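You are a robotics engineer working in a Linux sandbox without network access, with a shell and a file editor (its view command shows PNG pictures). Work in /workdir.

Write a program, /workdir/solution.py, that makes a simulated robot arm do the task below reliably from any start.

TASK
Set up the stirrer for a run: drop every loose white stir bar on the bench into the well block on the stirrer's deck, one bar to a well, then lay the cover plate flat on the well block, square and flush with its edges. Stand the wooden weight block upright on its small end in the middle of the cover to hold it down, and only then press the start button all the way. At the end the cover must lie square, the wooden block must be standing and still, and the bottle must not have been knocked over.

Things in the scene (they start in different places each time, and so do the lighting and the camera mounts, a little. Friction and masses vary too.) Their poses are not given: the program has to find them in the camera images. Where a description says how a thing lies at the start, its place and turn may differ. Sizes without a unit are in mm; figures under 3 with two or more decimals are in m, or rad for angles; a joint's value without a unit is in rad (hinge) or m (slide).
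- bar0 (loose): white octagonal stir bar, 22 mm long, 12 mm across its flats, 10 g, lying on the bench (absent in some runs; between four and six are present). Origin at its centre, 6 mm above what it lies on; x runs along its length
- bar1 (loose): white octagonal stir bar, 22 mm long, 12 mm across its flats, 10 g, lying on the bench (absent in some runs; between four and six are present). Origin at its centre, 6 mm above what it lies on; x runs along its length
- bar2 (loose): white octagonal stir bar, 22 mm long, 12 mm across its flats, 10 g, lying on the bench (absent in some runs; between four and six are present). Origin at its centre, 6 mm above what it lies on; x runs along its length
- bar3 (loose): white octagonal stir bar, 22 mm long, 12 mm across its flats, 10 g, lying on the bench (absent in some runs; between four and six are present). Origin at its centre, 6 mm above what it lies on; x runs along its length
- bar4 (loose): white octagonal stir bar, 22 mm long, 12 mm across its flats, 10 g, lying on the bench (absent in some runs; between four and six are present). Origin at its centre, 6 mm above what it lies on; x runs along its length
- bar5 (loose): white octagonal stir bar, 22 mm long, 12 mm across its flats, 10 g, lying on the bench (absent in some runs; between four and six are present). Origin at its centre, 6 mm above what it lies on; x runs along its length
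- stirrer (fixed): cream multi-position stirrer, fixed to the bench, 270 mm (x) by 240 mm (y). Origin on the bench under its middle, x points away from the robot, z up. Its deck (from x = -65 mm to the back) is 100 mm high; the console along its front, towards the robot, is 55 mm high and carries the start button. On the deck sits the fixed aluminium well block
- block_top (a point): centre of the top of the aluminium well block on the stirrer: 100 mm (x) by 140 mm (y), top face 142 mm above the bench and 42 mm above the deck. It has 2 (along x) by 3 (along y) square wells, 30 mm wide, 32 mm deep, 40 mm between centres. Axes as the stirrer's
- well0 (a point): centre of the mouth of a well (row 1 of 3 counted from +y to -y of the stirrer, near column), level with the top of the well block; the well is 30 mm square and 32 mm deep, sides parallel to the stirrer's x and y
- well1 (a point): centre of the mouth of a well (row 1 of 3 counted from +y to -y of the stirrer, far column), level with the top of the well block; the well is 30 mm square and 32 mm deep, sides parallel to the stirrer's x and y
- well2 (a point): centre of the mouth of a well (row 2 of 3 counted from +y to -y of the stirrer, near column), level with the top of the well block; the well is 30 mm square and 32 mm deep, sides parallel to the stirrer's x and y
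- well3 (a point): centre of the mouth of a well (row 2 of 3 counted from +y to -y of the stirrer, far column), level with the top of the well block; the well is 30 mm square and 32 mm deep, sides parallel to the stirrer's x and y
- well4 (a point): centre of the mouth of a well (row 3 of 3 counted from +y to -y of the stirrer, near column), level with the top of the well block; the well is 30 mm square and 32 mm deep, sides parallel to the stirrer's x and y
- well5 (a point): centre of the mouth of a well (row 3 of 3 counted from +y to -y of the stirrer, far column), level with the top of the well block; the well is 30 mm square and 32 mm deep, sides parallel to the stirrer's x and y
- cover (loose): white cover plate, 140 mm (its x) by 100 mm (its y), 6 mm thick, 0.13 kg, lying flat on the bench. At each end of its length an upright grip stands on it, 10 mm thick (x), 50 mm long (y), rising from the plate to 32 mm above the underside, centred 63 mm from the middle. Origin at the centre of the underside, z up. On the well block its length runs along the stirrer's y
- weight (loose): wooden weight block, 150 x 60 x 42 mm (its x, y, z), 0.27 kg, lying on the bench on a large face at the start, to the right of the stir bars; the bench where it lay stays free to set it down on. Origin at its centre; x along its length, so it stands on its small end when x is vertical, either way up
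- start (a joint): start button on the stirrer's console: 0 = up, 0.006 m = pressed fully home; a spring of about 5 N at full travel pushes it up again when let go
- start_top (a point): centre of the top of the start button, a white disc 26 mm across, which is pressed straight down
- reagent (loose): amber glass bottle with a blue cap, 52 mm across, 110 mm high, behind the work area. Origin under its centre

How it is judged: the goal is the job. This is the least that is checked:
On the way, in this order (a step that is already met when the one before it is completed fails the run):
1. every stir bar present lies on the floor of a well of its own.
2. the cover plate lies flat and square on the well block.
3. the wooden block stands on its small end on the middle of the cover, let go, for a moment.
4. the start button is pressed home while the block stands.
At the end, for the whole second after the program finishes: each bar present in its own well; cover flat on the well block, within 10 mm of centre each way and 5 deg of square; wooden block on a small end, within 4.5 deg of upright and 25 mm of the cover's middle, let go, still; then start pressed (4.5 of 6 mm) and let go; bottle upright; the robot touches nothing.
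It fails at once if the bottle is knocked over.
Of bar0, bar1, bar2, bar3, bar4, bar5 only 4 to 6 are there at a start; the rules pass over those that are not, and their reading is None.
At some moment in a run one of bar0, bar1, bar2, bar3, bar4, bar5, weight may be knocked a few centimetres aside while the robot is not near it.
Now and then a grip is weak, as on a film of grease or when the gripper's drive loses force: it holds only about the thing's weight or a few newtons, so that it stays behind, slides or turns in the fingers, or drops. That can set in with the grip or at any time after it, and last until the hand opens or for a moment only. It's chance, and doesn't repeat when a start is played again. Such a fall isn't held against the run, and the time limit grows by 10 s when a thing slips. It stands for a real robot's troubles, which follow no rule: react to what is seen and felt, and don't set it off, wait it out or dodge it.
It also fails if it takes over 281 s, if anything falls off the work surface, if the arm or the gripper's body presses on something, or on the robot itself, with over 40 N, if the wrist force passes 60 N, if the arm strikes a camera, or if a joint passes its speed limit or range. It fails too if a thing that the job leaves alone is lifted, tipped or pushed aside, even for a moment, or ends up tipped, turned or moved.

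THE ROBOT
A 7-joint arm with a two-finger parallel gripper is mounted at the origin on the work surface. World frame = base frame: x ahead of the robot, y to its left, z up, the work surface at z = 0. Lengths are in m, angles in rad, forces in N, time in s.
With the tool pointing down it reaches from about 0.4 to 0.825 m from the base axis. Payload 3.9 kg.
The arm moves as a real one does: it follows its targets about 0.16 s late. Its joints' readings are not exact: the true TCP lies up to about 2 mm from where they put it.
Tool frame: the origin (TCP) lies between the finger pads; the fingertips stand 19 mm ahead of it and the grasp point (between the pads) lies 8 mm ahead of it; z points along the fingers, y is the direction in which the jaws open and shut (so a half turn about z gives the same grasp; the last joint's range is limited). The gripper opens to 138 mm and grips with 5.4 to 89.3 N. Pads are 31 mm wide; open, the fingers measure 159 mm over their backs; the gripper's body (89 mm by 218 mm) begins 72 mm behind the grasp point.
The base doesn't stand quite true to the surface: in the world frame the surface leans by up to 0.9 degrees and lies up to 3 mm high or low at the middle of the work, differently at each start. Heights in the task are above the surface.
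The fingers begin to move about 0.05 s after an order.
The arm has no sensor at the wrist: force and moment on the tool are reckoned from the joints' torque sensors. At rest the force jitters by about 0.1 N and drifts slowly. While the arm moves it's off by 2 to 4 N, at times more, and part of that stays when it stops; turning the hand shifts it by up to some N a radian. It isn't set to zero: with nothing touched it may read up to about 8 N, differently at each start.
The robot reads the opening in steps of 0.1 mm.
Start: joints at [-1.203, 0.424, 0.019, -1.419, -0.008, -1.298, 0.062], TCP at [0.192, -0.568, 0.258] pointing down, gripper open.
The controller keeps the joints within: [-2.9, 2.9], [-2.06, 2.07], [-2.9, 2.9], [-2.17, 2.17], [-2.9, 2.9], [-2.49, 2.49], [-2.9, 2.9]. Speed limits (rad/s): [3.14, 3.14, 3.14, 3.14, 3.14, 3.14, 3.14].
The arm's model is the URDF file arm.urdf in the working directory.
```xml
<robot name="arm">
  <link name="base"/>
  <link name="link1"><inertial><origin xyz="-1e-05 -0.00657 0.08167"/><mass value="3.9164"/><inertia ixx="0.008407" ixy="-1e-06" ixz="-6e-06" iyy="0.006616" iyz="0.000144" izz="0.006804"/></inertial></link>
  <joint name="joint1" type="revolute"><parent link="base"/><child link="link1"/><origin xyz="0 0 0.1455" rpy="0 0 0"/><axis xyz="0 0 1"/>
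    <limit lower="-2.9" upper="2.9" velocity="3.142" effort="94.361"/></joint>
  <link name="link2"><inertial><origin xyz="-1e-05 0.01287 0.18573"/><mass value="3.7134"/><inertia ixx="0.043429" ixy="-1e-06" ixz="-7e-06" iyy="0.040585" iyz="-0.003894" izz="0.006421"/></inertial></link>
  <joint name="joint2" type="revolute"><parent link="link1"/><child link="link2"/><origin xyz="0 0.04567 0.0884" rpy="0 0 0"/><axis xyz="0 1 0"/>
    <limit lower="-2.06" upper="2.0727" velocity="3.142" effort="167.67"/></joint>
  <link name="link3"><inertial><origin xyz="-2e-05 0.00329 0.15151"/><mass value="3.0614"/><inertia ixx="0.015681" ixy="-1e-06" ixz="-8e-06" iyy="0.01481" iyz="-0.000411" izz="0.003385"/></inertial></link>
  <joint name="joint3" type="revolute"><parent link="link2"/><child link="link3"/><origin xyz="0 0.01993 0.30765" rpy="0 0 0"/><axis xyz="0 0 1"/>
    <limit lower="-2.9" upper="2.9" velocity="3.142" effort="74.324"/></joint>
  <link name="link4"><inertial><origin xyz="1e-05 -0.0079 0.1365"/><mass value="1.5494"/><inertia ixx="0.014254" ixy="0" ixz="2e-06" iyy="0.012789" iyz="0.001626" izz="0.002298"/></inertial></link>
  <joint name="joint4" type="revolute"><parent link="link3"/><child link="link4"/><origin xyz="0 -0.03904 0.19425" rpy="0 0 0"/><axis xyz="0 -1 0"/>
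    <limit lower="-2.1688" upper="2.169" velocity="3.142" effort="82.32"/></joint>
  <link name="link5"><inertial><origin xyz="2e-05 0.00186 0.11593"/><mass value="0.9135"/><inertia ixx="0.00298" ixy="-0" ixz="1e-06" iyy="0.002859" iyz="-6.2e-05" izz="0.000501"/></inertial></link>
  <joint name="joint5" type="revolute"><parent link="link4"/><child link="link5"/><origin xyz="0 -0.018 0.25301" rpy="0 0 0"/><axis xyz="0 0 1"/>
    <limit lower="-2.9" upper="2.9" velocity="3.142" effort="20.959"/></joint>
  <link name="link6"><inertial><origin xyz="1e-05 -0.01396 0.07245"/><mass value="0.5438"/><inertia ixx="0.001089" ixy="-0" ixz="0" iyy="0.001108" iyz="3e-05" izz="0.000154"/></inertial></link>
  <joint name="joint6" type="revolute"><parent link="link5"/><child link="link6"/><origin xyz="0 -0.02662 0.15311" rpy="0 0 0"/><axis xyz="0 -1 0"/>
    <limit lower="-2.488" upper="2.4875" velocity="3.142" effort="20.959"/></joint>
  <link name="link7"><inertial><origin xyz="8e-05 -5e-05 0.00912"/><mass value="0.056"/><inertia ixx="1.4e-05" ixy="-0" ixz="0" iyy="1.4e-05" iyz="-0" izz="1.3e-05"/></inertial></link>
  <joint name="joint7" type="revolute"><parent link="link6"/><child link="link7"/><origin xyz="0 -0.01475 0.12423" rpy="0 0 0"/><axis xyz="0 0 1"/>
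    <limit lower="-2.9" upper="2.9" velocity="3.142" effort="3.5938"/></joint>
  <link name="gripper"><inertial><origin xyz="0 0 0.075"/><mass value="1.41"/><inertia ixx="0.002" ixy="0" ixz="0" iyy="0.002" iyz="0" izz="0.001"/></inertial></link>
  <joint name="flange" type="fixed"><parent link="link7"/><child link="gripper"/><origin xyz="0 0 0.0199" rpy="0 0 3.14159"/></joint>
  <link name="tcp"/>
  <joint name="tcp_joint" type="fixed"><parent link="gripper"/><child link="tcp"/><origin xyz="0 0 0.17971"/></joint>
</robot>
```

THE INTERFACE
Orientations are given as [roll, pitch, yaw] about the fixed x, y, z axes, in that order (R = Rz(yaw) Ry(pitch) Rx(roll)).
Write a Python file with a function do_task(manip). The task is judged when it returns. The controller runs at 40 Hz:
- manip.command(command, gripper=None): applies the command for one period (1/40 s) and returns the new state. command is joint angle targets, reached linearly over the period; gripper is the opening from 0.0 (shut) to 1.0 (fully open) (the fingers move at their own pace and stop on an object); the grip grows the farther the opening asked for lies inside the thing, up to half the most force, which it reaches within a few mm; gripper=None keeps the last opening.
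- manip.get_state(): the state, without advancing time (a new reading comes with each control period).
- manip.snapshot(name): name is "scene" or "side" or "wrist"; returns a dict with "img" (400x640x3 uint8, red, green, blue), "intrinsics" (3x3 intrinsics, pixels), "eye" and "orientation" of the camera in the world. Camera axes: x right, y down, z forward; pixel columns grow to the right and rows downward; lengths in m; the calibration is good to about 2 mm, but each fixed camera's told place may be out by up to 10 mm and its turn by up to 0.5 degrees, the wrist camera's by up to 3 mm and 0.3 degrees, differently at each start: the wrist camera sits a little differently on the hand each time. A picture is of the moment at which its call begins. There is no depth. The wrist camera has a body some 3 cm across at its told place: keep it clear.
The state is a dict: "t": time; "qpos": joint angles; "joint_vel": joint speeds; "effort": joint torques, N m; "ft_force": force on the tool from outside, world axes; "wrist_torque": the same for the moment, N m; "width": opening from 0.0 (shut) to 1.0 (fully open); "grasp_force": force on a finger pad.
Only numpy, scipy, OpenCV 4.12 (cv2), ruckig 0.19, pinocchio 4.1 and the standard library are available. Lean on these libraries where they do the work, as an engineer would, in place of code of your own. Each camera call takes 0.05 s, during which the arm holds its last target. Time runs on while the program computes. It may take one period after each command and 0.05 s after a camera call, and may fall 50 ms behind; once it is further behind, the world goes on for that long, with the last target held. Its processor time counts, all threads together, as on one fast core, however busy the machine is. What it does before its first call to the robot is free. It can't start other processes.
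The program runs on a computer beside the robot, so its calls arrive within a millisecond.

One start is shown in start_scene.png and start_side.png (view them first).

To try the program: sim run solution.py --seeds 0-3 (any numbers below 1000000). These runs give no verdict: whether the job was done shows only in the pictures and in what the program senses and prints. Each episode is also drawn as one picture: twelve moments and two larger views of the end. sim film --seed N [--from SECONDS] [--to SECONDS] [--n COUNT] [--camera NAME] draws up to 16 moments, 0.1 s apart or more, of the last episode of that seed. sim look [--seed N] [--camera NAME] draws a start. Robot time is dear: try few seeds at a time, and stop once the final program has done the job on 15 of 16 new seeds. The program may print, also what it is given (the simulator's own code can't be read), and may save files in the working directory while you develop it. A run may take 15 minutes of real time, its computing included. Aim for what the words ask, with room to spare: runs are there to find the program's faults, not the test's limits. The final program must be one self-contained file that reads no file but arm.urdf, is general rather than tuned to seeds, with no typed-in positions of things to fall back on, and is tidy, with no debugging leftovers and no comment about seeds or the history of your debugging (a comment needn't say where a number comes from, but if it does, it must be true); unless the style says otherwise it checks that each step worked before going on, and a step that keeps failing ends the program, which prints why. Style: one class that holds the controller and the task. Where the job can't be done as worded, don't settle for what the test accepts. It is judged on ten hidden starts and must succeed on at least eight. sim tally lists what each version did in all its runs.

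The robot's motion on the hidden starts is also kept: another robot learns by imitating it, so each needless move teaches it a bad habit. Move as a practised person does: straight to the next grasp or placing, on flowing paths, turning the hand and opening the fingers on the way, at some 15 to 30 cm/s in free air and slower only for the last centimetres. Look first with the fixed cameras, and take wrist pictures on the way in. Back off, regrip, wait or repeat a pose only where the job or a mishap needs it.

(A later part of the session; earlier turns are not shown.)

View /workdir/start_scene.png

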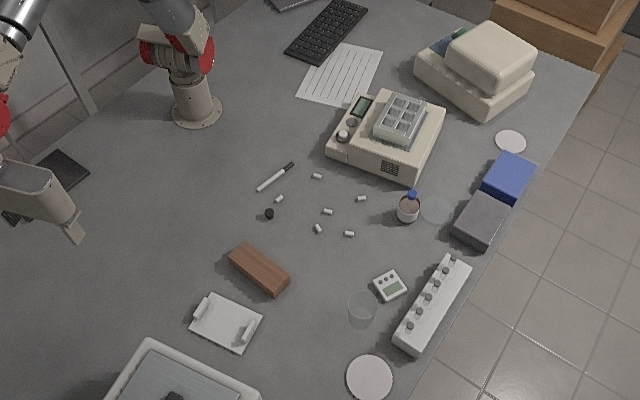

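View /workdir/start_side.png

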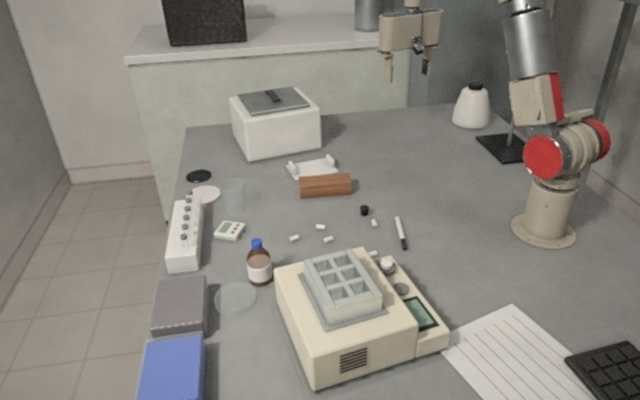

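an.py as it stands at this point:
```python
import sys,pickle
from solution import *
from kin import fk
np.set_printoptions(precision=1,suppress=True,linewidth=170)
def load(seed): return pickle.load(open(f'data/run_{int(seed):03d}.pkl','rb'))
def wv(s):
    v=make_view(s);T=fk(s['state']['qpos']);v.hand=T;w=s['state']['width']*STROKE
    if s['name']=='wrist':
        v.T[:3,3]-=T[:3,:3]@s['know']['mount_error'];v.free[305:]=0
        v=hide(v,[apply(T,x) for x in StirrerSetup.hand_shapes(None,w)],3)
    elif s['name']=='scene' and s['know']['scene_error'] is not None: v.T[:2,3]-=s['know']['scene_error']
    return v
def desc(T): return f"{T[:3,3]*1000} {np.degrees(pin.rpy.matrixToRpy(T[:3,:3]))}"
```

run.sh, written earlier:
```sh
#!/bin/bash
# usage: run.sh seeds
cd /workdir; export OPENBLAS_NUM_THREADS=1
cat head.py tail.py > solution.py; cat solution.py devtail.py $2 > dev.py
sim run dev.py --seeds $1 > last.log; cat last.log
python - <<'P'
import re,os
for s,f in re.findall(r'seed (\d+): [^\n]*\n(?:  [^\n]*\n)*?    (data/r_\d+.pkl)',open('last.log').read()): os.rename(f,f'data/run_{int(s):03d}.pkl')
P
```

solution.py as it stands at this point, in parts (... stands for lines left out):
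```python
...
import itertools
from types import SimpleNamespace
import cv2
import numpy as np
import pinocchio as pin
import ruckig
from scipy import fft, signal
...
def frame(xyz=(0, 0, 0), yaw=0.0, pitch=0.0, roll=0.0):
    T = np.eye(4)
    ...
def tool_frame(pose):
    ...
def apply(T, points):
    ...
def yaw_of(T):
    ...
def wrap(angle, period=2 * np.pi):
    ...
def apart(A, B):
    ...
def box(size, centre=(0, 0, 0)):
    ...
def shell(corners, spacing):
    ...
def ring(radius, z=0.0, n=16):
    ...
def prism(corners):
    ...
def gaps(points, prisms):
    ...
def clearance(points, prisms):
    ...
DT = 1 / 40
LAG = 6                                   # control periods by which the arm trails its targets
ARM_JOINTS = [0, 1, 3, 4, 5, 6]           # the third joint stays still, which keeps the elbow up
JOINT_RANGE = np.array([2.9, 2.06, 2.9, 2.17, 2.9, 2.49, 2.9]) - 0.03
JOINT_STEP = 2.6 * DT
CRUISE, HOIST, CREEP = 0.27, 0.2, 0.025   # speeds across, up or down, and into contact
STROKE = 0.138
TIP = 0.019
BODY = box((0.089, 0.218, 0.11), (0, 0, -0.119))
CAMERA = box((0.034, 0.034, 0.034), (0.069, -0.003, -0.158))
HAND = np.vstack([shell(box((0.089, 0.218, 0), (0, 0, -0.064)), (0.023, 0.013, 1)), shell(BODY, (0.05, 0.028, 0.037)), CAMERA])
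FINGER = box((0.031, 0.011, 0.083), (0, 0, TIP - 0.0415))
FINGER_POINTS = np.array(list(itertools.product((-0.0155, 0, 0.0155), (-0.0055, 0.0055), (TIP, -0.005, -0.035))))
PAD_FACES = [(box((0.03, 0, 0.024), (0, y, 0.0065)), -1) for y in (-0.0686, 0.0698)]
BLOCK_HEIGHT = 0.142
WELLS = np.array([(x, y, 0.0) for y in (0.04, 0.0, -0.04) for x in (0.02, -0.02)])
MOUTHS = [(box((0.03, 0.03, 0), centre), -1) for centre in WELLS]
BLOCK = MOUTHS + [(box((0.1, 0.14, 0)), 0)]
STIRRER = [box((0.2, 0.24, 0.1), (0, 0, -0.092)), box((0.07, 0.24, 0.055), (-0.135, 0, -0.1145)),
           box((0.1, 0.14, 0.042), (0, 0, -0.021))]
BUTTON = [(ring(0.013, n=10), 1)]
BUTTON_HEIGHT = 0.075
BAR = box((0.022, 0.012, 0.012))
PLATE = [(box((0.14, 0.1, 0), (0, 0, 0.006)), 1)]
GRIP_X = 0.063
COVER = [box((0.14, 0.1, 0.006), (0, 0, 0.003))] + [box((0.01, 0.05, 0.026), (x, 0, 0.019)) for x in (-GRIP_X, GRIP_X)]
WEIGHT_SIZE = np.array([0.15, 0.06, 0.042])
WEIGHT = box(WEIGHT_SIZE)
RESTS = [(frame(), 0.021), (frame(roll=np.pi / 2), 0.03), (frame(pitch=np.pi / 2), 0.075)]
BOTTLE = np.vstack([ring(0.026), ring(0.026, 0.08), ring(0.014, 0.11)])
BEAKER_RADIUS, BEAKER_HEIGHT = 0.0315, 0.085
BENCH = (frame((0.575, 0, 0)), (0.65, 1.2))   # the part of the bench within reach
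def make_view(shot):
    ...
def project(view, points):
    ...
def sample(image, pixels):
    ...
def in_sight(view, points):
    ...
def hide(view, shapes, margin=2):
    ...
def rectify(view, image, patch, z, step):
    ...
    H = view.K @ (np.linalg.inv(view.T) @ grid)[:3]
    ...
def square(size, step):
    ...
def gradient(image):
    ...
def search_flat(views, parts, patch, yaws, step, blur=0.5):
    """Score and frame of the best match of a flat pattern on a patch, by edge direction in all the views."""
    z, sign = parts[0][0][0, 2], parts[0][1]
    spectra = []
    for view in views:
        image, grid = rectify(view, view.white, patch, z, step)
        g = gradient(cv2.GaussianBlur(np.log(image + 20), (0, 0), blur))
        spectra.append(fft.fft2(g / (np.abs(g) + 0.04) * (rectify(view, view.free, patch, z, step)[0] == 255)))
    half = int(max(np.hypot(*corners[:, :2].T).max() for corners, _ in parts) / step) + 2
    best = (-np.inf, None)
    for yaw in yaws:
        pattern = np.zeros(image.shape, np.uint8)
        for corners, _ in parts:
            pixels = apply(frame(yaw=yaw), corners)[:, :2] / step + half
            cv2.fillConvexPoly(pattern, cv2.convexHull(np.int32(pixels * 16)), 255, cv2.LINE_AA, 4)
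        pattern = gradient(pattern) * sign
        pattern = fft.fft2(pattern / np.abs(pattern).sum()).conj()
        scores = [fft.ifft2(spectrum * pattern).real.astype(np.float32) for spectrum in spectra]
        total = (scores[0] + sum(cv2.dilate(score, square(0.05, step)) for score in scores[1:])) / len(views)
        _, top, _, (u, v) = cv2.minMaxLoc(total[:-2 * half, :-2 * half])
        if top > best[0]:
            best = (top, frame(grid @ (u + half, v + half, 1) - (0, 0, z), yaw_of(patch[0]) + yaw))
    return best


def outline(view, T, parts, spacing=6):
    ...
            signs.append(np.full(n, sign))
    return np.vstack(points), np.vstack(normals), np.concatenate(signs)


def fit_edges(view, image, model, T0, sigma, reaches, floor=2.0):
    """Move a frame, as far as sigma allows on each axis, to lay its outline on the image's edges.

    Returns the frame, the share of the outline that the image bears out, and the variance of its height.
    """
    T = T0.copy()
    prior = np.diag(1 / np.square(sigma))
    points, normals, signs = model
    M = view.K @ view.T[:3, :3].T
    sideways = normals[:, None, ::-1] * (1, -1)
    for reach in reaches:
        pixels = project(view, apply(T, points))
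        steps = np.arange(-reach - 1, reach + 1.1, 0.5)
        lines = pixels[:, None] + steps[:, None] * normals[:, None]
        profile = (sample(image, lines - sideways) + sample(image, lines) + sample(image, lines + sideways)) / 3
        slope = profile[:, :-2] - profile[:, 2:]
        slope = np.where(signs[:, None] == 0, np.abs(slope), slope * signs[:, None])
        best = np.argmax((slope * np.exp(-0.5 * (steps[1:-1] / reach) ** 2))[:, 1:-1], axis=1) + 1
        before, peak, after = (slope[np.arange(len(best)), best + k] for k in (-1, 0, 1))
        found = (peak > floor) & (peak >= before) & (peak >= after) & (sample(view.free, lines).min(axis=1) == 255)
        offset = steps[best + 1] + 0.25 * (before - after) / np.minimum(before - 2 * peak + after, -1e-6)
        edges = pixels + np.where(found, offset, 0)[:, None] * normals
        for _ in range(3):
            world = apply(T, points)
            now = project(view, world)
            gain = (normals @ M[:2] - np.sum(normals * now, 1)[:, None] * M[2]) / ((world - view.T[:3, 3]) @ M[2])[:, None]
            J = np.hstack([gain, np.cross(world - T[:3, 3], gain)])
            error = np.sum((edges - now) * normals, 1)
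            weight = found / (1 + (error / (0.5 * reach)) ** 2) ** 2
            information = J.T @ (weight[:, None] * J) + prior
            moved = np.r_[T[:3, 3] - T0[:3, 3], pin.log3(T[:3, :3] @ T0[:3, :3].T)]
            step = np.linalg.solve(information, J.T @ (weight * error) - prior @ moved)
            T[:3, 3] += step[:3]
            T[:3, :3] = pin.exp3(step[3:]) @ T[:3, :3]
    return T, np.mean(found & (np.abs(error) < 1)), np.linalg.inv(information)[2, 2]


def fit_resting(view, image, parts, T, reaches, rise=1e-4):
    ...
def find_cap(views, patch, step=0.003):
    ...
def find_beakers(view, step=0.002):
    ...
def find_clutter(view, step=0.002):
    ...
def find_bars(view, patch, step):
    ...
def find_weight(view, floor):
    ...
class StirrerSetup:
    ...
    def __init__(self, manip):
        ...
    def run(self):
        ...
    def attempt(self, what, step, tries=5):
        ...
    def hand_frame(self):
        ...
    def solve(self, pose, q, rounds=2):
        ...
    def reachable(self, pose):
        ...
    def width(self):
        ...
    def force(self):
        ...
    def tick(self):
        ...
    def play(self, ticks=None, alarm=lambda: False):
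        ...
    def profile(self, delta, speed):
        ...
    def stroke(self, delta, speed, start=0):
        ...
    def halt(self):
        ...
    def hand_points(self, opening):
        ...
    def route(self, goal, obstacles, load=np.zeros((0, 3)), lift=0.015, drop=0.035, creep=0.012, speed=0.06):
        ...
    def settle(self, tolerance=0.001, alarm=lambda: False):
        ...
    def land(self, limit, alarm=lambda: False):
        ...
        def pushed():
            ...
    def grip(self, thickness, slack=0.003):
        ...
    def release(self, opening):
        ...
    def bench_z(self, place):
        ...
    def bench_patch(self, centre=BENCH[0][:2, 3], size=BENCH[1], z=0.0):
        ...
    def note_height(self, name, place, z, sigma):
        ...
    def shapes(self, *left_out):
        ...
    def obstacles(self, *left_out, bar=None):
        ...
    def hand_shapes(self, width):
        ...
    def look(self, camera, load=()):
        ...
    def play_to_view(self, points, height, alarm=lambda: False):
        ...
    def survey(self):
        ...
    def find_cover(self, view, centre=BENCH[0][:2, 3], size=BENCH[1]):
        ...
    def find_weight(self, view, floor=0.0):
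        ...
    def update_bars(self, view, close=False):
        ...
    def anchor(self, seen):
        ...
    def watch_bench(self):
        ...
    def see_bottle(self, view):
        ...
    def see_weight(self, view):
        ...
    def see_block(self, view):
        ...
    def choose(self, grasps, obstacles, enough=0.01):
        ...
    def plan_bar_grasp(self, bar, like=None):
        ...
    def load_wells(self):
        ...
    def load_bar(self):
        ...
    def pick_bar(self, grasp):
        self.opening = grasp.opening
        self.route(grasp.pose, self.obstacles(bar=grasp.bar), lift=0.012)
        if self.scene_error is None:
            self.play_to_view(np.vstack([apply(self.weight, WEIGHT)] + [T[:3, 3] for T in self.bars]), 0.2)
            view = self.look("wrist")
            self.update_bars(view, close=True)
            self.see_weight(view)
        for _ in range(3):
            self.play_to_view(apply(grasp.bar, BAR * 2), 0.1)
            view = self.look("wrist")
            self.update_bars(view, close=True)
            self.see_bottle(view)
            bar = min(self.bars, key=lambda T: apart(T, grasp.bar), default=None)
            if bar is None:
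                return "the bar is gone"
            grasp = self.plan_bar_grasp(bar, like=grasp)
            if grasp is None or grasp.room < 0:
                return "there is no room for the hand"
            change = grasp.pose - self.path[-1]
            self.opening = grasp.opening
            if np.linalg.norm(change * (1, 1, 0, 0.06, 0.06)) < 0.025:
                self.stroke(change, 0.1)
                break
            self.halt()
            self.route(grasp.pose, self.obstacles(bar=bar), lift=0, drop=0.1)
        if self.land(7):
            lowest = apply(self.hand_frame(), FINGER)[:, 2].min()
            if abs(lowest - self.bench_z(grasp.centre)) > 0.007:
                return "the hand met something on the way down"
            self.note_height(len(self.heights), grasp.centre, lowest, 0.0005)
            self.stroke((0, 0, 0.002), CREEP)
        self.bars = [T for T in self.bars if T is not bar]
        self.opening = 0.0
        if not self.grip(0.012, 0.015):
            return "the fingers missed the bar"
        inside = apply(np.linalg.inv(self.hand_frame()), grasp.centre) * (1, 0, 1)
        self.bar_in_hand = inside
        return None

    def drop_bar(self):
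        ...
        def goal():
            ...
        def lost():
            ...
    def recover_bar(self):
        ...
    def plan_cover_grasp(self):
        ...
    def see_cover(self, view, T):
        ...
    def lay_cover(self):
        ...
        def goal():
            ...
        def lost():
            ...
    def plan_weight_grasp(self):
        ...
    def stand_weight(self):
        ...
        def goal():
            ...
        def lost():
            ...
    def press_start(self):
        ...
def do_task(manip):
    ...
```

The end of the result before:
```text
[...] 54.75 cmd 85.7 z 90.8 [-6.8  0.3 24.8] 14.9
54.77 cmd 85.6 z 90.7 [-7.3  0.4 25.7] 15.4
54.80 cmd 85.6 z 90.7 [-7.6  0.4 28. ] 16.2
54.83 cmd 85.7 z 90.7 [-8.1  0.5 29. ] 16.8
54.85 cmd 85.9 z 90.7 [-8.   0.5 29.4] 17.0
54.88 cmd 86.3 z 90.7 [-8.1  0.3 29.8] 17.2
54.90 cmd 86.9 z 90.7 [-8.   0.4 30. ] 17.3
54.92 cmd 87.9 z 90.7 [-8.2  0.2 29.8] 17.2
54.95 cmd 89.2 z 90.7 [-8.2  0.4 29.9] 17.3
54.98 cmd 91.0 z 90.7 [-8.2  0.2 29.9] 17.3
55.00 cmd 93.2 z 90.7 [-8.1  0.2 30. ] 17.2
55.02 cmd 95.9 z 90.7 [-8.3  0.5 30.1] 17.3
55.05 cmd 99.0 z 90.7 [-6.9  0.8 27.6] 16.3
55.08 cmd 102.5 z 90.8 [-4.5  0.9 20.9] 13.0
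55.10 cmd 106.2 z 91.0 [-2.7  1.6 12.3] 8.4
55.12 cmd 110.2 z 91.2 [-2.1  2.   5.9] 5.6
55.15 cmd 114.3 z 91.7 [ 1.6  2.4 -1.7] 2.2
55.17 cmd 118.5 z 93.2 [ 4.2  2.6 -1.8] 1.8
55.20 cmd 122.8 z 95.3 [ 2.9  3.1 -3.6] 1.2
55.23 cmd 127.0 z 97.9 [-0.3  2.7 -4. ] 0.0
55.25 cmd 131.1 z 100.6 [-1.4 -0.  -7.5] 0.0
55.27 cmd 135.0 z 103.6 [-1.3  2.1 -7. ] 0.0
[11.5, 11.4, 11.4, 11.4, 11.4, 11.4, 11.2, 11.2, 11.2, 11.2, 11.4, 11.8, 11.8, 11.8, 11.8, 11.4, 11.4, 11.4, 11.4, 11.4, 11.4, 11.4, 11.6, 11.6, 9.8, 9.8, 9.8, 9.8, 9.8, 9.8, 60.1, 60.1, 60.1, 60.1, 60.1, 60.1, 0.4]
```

```bash
cd /workdir; export OPENBLAS_NUM_THREADS=1; cp data/run_002.pkl data/old_002.pkl; cat > touch.py <<'E'


def _run(self):
    self.survey(); self.opening=0.0
    def touch(name,xy,z):
        self.route(np.r_[xy,z+TIP+.01,0,0],self.obstacles(),lift=0,creep=0);self.settle()
        rest=self.force[2];self.stroke((0,0,-.022),.012);self.play(alarm=lambda:self.force[2]-rest>5)
        T=self.hand_frame();print('touch',name,np.round(xy,3),f'{(T[2,3]-TIP)*1000:.1f}','gf',round(self.state['grasp_force'],1))
        self.path=self.path[:1].copy();self.path[0,2]=T[2,3]
    def over(xy,z):
        self.route(np.r_[xy,z,0,0],self.obstacles(),lift=0,drop=0,creep=0);self.settle();return self.look('wrist')
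    c=self.cover[:2,3];v=over(c-(.05,0),.15);T=self.see_cover(v,self.cover);T=fit_resting(v,v.grey,PLATE,T,(4,2,2),.01);print('cover z',T[0][2,3],T[1]);touch('cover+6',T[0][:2,3],.006)
    c=self.weight[:2,3];v=over(c-(.05,0),.2);T=fit_resting(v,v.warm,[(WEIGHT,1)],self.weight,(24,16,8,4,2,2),.01);print('weight top',T[0][2,3]+.021,T[1]);touch('weight',T[0][:2,3],.042)
    v=over((.52,-.02),.18);self.update_bars(v,True)
    v=over(self.block[:2,3]-(.04,0),.2);self.see_block(v);print('block',self.block[2,3]);touch('block',apply(self.block,(-.043,0,0))[:2],.142)
    touch('deck100',apply(self.block,(-.08,-.07,0))[:2],.1)
    touch('bench',np.array([.45,-.48]) if self.cover[1,3]>-.36 else np.array([.36,-.3]),0)
    self.stroke((0,0,.05),HOIST);self.settle()
StirrerSetup.run=_run
E
./run.sh 2-4 touch.py; for s in 2 3 4; do mv data/run_00$s.pkl data/touch_00$s.pkl; done
```

```text
seed 2: ran (26.79 s, 0.27 s of it while the program computed)
  peaks (forces smoothed over 0.04 s; joint_speed as a share of its limit): {'wrist_N': 12.55, 'joint_speed': 0.31}
  printed:
    cover z -0.0014453166614413655 0.35833333333333334
    touch cover+6 [ 0.423 -0.435] 0.8 gf 3.7
    weight top 0.040225301240751535 0.7142857142857143
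    touch weight [ 0.571 -0.321] 38.3 gf 3.4
    block 0.14174131164144724
    touch block [0.534 0.234] 144.1 gf 3.9
    touch deck100 [0.487 0.17 ] 101.3 gf 4.1
    touch bench [ 0.36 -0.3 ] -3.8 gf 5.3
    heights {'block': [0.0017, 0.2272, -0.0003, 0.001]} filled 0
    data/r_1799220302871271252.pkl
seed 3: ran (28.45 s, 0.65 s of it while the program computed)
  peaks (forces smoothed over 0.04 s; joint_speed as a share of its limit): {'wrist_N': 11.87, 'joint_speed': 0.2}
  printed:
    cover z -0.0009404200614247455 0.3416666666666667
    touch cover+6 [ 0.54  -0.387] 1.6 gf 4.6
    weight top 0.03491679018346858 0.7857142857142857
    touch weight [ 0.596 -0.234] 39.1 gf 3.0
    block 0.14072405520509054
    touch block [0.525 0.23 ] 140.0 gf 5.1
    touch deck100 [0.49  0.159] 97.3 gf 5.6
    touch bench [ 0.36 -0.3 ] -6.5 gf 2.4
    heights {'block': [-0.0074, 0.2311, -0.0013, 0.001]} filled 0
    data/r_1799220302807975633.pkl
seed 4: ran (25.95 s, 0.92 s of it while the program computed)
  peaks (forces smoothed over 0.04 s; joint_speed as a share of its limit): {'wrist_N': 12.35, 'joint_speed': 0.21}
  printed:
    cover z 0.0007230314274735353 0.6416666666666667
    touch cover+6 [ 0.56  -0.306] 8.8 gf 2.5
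    weight top 0.12630768796935624 0.6585365853658537
    touch weight [ 0.471 -0.181] 45.4 gf 2.1
    block 0.13913109290859635
    touch block [0.57  0.246] 143.2 gf 5.1
    touch deck100 [0.523 0.183] 101.9 gf 4.0
    touch bench [ 0.45 -0.48] 4.3 gf 1.1
    heights {'block': [0.0372, 0.2398, -0.0029, 0.001]} filled 0
    data/r_1799220299073282049.pkl
seed 2 drawn, picture: /workdir/pics/film_31_2.png
seed 3 drawn, picture: /workdir/pics/film_31_3.png
seed 4 drawn, picture: /workdir/pics/film_31_4.png
3 run
```

```bash
cd /workdir; export OPENBLAS_NUM_THREADS=1; cat > b2.py <<'E'
from an import *
ims=[]
def ov(s,v,T,parts):
    im=cv2.resize(s['img'][:330,100:540,::-1],None,fx=1.5,fy=1.5,interpolation=cv2.INTER_CUBIC);p,_,_=outline(v,T,parts,5)
    for u in project(v,apply(T,p)): cv2.circle(im,tuple(np.int32((u-(100,0)+.5)*1.5*8-4).tolist()),6,(0,0,255),-1,16,3)
    ims.append(im)
for seed in (2,3,4):
    r=pickle.load(open(f'data/touch_00{seed}.pkl','rb'));S=r['shots'];K=S[-1]['know'];print(seed,K['mount_error']*1000,desc(K['weight']))
    v=wv(S[3]);T=StirrerSetup.see_cover(None,v,S[3]['know']['cover']);T=fit_resting(v,v.grey,PLATE,T,(4,2,2),.01)[0];ov(S[3],v,T,PLATE)
    v=wv(S[4]);T=fit_resting(v,v.warm,[(WEIGHT,1)],S[4]['know']['weight'],(24,16,8,4,2,2),.01)[0];ov(S[4],v,T,[(WEIGHT,1)])
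    v=wv(S[6]);ov(S[6],v,K['block'],BLOCK)
    for nm,p in(('mouths',MOUTHS),('outer',BLOCK[-1:]),('all',BLOCK)):
        T,q,_=fit_resting(v,v.grey,p,K['block'],(4,2,2),.005);print(nm,desc(T),q)
    print('deck',desc(fit_resting(v,v.grey,[(box((.2,.24,0),(0,0,-.042)),1)],K['block'],(8,4,2,2),.005)[0]))
cv2.imwrite('m.png',np.vstack([np.hstack(ims[i:i+3]) for i in(0,3,6)]))
E
python b2.py
```

View /workdir/m.png

```text
2 [-1.7  0.8  1.2] [ 573.3 -322.4   21. ] [-0.  -0.  -3.2]
mouths [575.8 227.8 143.7] [ 0.  -0.  -7.5] 0.3881019830028329
outer [576.7 227.3 141.3] [ 0.   0.  -8.8] 0.85
all [575.9 227.6 142.2] [ 0.  -0.  -7.7] 0.38054968287526425
deck [577.6 227.5 137.6] [ 0.  -0.  -8.8]
3 [ 0.6  0.2 -0.6] [ 599.  -232.8   21. ] [ 0.  -0.  -9.4]
mouths [567.  228.2 139.9] [-0.  -0.   1.3] 0.48055555555555557
outer [565.8 228.7 145.2] [-0.   0.   1.3] 0.5833333333333334
all [566.9 227.9 139.3] [-0.   0.   1.3] 0.48333333333333334
deck [566.8 228.2 141. ] [-0.   0.   1.8]
4 [1.1 0.3 2.9] [ 477.2 -186.8   30. ] [90.  0. 10.]
mouths [613.2 239.3 144.8] [-0.   0.  -8.8] 0.6789772727272727
outer [612.1 239.5 138.5] [-0.   0.  -8.8] 0.8583333333333333
all [613.1 240.  141. ] [ 0.   0.  -8.8] 0.5360169491525424
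deck [612.2 239.  136. ] [-0.   0.  -8.7]
```

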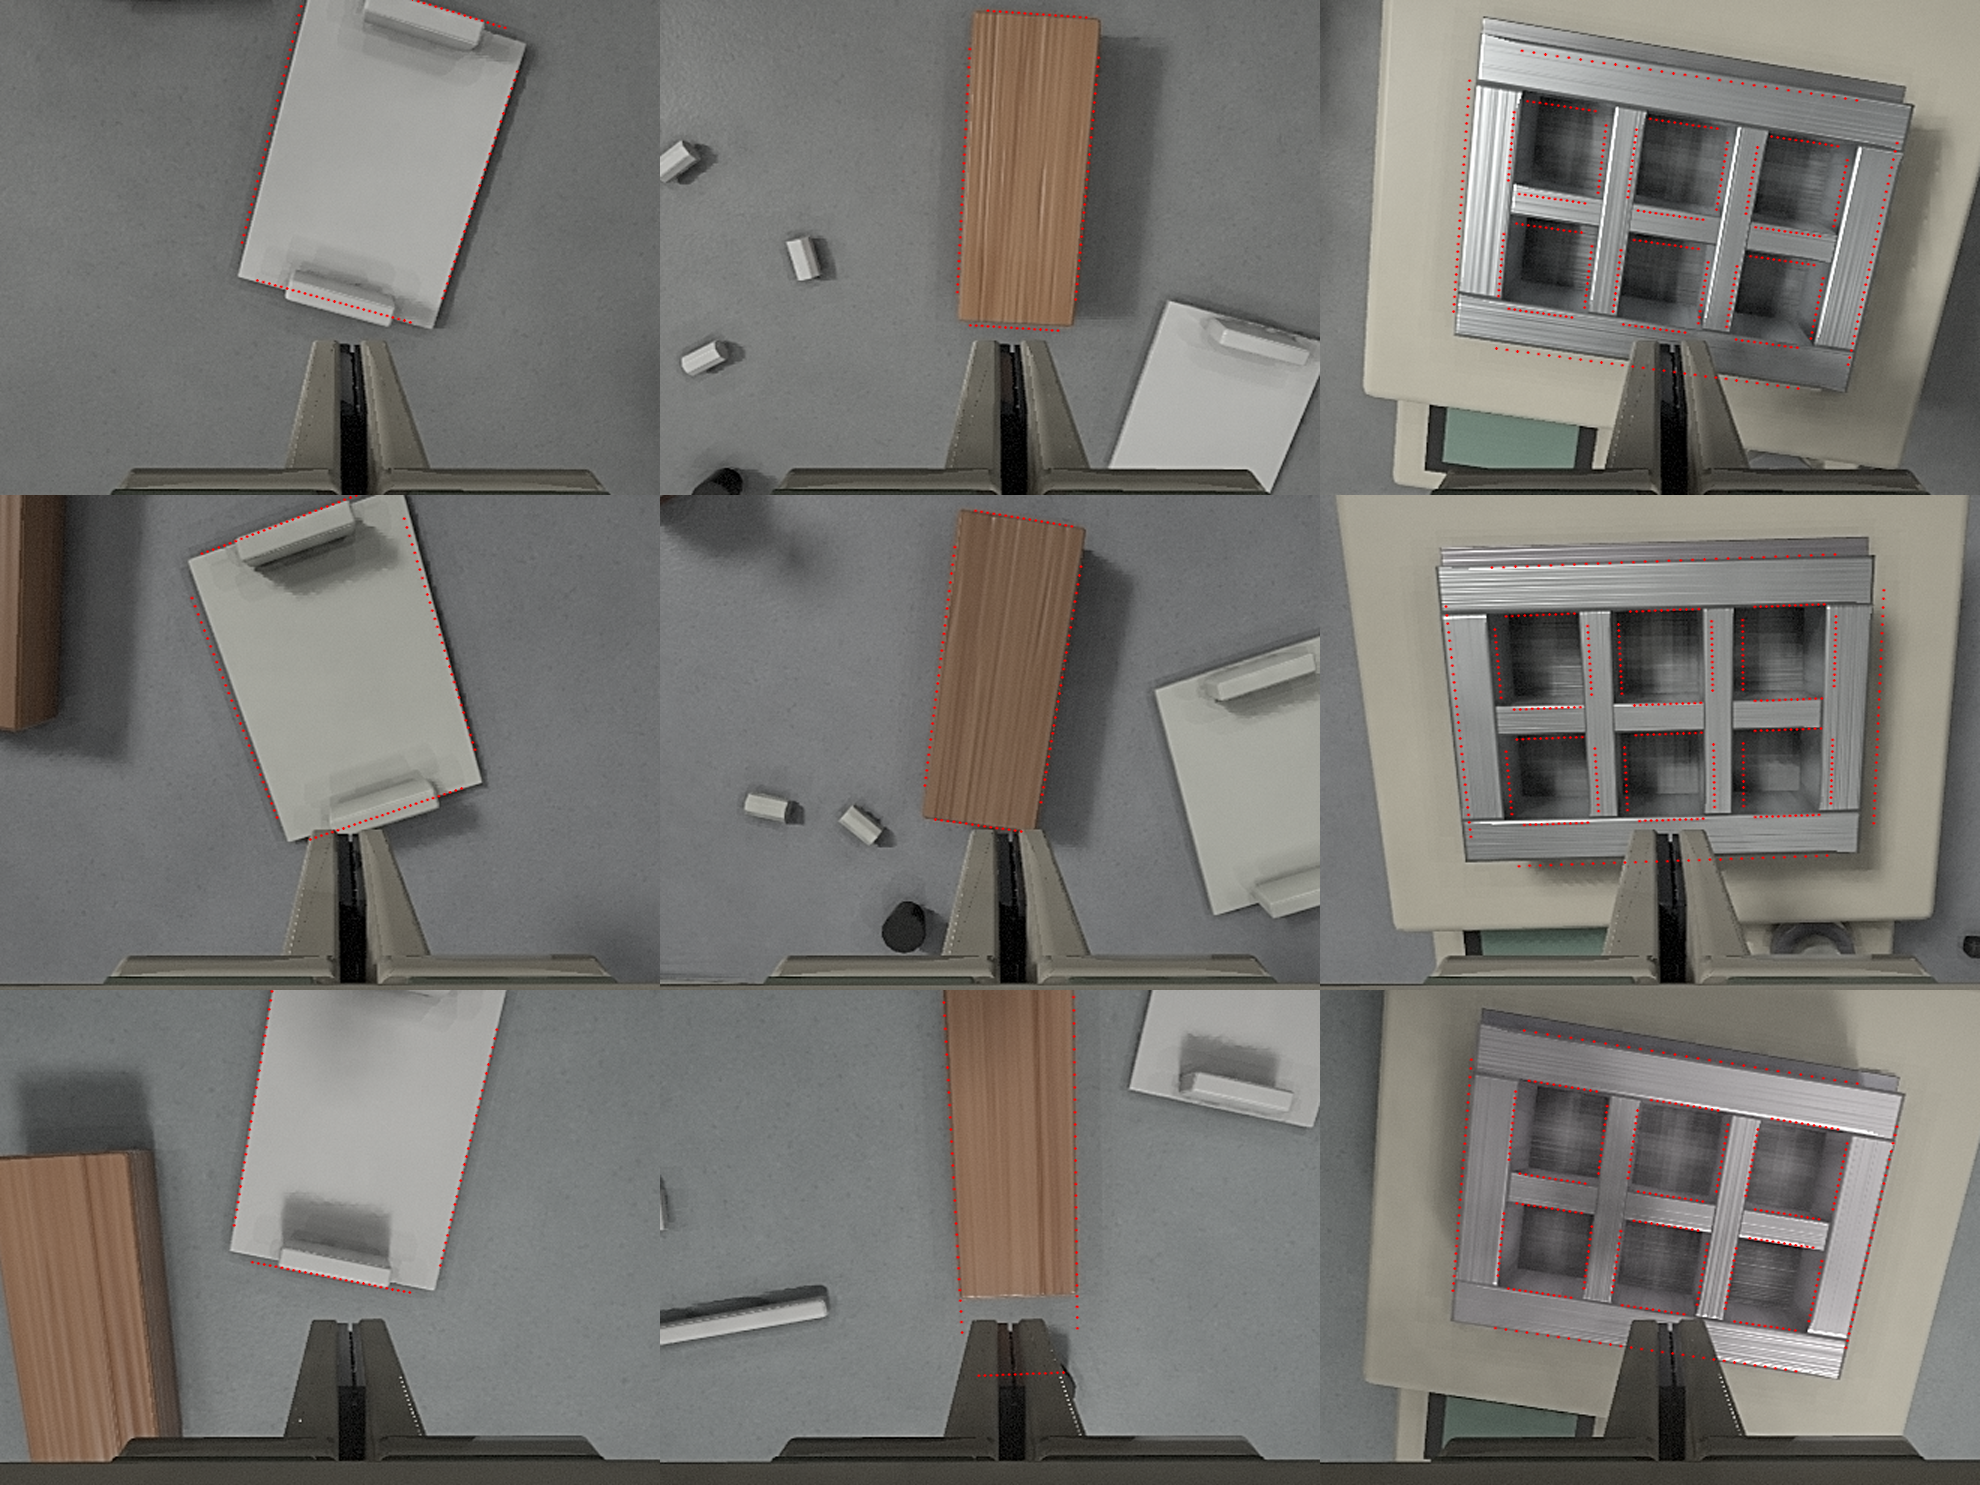

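```bash
cd /workdir; export OPENBLAS_NUM_THREADS=1; cat > b3.py <<'E'
from an import *
r=pickle.load(open(f'data/touch_003.pkl','rb'));S=r['shots']
v=wv(S[3]);C=S[3]['know']['cover'];print(desc(C))
T=search_flat([v],PLATE,(C,(.24,.24)),np.radians([-6,-3,0,3,6]),.0025,1.)[1];print(desc(T))
for reach in (6,6,6,4,2,2):
    T,q,_=fit_resting(v,v.grey,PLATE,T,(reach,),.005);print(reach,desc(T),q)
p,n,s=outline(v,T,PLATE,10);px=project(v,apply(T,p));st=np.arange(-8,9)
for u,m in list(zip(px,n))[::4]: print(u,m,sample(v.grey,(u+st[:,None]*m)).astype(int))
E
python b3.py
```

```text
[ 539.9 -390.7   -0. ] [-0.   0.  18.5]
[ 539.1 -384.3   -0. ] [ 0.  -0.  21.5]
6 [ 539.6 -385.7    2. ] [ 0.  -0.  21.5] 0.2288135593220339
6 [ 540.  -386.9    1.5] [ 0.  -0.  20.7] 0.2457627118644068
6 [ 540.9 -388.3   -2.7] [-0.  -0.  18.5] 0.3644067796610169
4 [ 541.6 -388.3   -5.2] [-0.  -0.  17.8] 0.625
2 [ 541.8 -388.2   -5.9] [-0.  -0.  17.8] 0.7
2 [ 541.9 -388.2   -6.2] [-0.  -0.  17.8] 0.7333333333333333
[403.5 194. ] [0.3 1. ] [159 157 159 159 156 154 154 155 164 170 165  58  49  58  65  77  79]
[373.5 203.2] [0.3 1. ] [145 147 147 149 153 165 169 162 160 159 159 159 157 157 157 159 163]
[343.8 212.4] [0.3 1. ] [143 148 153 151 154 167 171 166 161 159 158 155 155 153 152 154 160]
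[314.4 221.4] [0.3 1. ] [153 151 151 152 150 148 146 146 150 133  99  95 102 102 101 103 101]
[278.4 193.9] [-0.9  0.3] [162 162 161 162 159 161 168 169 125  87  83  97 104 103 102 101 110]
[268.1 165. ] [-0.9  0.3] [162 161 161 163 162 165 169 175 124  80  84  92 104 105 104 107 111]
[257.6 135.2] [-0.9  0.3] [163 161 161 160 162 163 167 168 138  94  88  98 105 106 103 102 113]
[246.7 104.4] [-0.9  0.3] [160 158 159 159 159 160 165 167 139  90  84  97 100 104 104 105 117]
[235.4  72.6] [-0.9  0.3] [162 160 160 160 159 162 167 172 143  94  81  91 102 106 101 103 110]
[256.4  28.5] [-0.3 -0.9] [159 153 155 154 155 160 168 135  91  84  95  97  99 102  99 101 105]
[286.5  18.2] [-0.3 -0.9] [151 152 154 153 153 158 163 170 108  82  84  93  98  97  95  98 104]
[316.9   7.7] [-0.3 -0.9] [151 151 151 152 152 155 161 161 125  82  83  92  96  99 101  98 103]
[347.7  -2.9] [-0.3 -0.9] [141 146 146 151 155  90   0   0   0   0   0   0   0   0   0   0   0]
[379.9  40.7] [ 1.  -0.3] [148 149 148 151 152 151 156 161 113  36  43  57  69  87  92  95 101]
[388.5  72.1] [ 1.  -0.3] [156 157 153 153 156 156 162 157 105  42  39  52  65  80  93  95 101]
[396.8 102.4] [ 1.  -0.3] [155 157 157 156 155 158 164 163 101  29  28  51  72  87  93  96 103]
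[404.9 131.8] [ 1.  -0.3] [160 156 159 156 155 159 169 166 100  37  42  64  85  95  96  98 106]
[412.7 160.3] [ 1.  -0.3] [158 159 160 158 160 164 173 162  99  53  54  67  83  98 101 101 105]
```

```bash
cd /workdir; export OPENBLAS_NUM_THREADS=1; python - <<'E'
s=open('head.py').read()
s=s.replace('''        pattern = np.zeros(image.shape, np.uint8)
        for corners, _ in parts:
            pixels = apply(frame(yaw=yaw), corners)[:, :2] / step + half
            cv2.fillConvexPoly(pattern, cv2.convexHull(np.int32(pixels * 16)), 255, cv2.LINE_AA, 4)
        pattern = gradient(pattern) * sign
        pattern = fft.fft2(pattern / np.abs(pattern).sum()).conj()
''','''        fine = np.zeros((8 * half + 4,) * 2, np.uint8)
        for corners, _ in parts:
            pixels = 4 * (apply(frame(yaw=yaw), corners)[:, :2] / step + half) + 2
            cv2.fillConvexPoly(fine, cv2.convexHull(np.int32(pixels)), 255)
        pattern = gradient(cv2.resize(fine, None, fx=0.25, fy=0.25, interpolation=cv2.INTER_AREA)) * sign
        pattern = fft.fft2(pattern / np.abs(pattern).sum(), image.shape).conj()
''')
s=s.replace("np.exp(-0.5 * (steps[1:-1] / reach) ** 2)","np.exp(-0.3 * (steps[1:-1] / reach) ** 2)")
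s=s.replace("weight = found / (1 + (error / (0.5 * reach)) ** 2) ** 2","weight = found / (1 + (error / (tightness * reach)) ** 2)").replace("for _ in range(3):\n            world","for tightness in (1.0, 0.5, 0.25):\n            world")
s=s.replace("found = (peak > floor) & (peak >= before) & (peak >= after) & (sample(view.free, lines).min(axis=1) == 255)","shown = sample(view.free, lines).min(axis=1) == 255\n        found = shown & (peak > floor) & (peak >= before) & (peak >= after)")
s=s.replace("return T, np.mean(found & (np.abs(error) < 1)),","return T, np.sum(found & (np.abs(error) < 1.2)) / max(shown.sum(), len(shown) / 3),")
s=s.replace("the share of the outline that the image bears out","the share of the visible outline that the image bears out")
open('head.py','w').write(s)
E
cat head.py tail.py > solution.py; cat > b2.py <<'E'
from an import *
import time
truth={2:(.8,38.3,144.1,101.3),3:(1.6,39.1,140,97.3),4:(8.8,45.4,143.2,101.9)}
for seed in (2,3,4):
    r=pickle.load(open(f'data/touch_00{seed}.pkl','rb'));S=r['shots'];K=S[-1]['know'];print(seed,K['mount_error']*1000);tr=truth[seed]
    v=wv(S[3]);C=S[3]['know']['cover'];T=search_flat([v],PLATE,(C,(.24,.24)),np.radians([-6,-3,0,3,6]),.0025,1.)[1];y=yaw_of(T);t=time.process_time();T,q,_=fit_resting(v,v.grey,PLATE,T,(8,6,4,2,2),.01);print(' cover',round(T[2,3]*1000+6-tr[0],1),q,y,yaw_of(T),time.process_time()-t)
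    v=wv(S[4]);W=S[4]['know']['weight'];W=frame((*W[:2,3],.021),yaw_of(W))
    for nm in('warm','wood'):
      T,q,_=fit_resting(v,getattr(v,nm),[(WEIGHT,1)],W,(24,16,8,4,2,2),.01);print(' weight',nm,round(T[2,3]*1000+21-tr[1],1),q)
    v=wv(S[6]);B=search_flat([v],MOUTHS,(K['block'],(.19,.19)),np.radians([-2.5,0,2.5]),.002)[1]
    for nm,p in(('mouths',MOUTHS),('outer',BLOCK[-1:]),('all',BLOCK)):
        T,q,_=fit_resting(v,v.grey,p,B,(6,4,3,2,2),.005);print(' ',nm,round(T[2,3]*1000-tr[2],1),desc(T),q)
E
python b2.py
```

```text
2 [-1.7  0.8  1.2]
 cover -2.1 0.7575757575757576 2.8777501867912227 2.866753904343118 0.009160191999999956
 weight warm 1.2 0.8648648648648649
 weight wood 2.0 0.8333333333333334
  mouths -0.1 [578.2 227.  144. ] [ 0.   0.  -8.9] 0.7256317689530686
  outer -2.8 [576.7 227.3 141.3] [ 0.   0.  -8.8] 0.990909090909091
  all -2.4 [576.7 227.2 141.7] [ 0.   0.  -8.8] 0.7792207792207793
3 [ 0.6  0.2 -0.6]
 cover -1.8 0.8631578947368421 0.32294494805181573 0.31041240495380074 0.00534365800000014
 weight warm -5.2 0.9210526315789473
 weight wood -4.0 0.7894736842105263
  mouths 2.0 [567.8 231.1 142. ] [0.  0.  1.3] 0.696113074204947
  outer -1.8 [566.5 231.5 138.2] [-0.  -0.   1.1] 0.7545454545454545
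  all -1.4 [566.7 231.5 138.6] [ 0.  -0.   1.1] 0.6361323155216285
4 [1.1 0.3 2.9]
 cover -2.1 0.8765432098765432 2.9491686219775683 2.946230674999909 0.005035748999999923
 weight warm -5.2 0.8055555555555556
 weight wood -4.8 0.9166666666666666
  mouths 1.7 [613.1 239.4 144.9] [-0.   0.  -8.8] 0.8111111111111111
  outer -4.7 [612.1 239.5 138.5] [ 0.   0.  -8.8] 0.9357798165137615
  all -3.9 [612.2 239.8 139.3] [-0.   0.  -8.8] 0.5910290237467019
```

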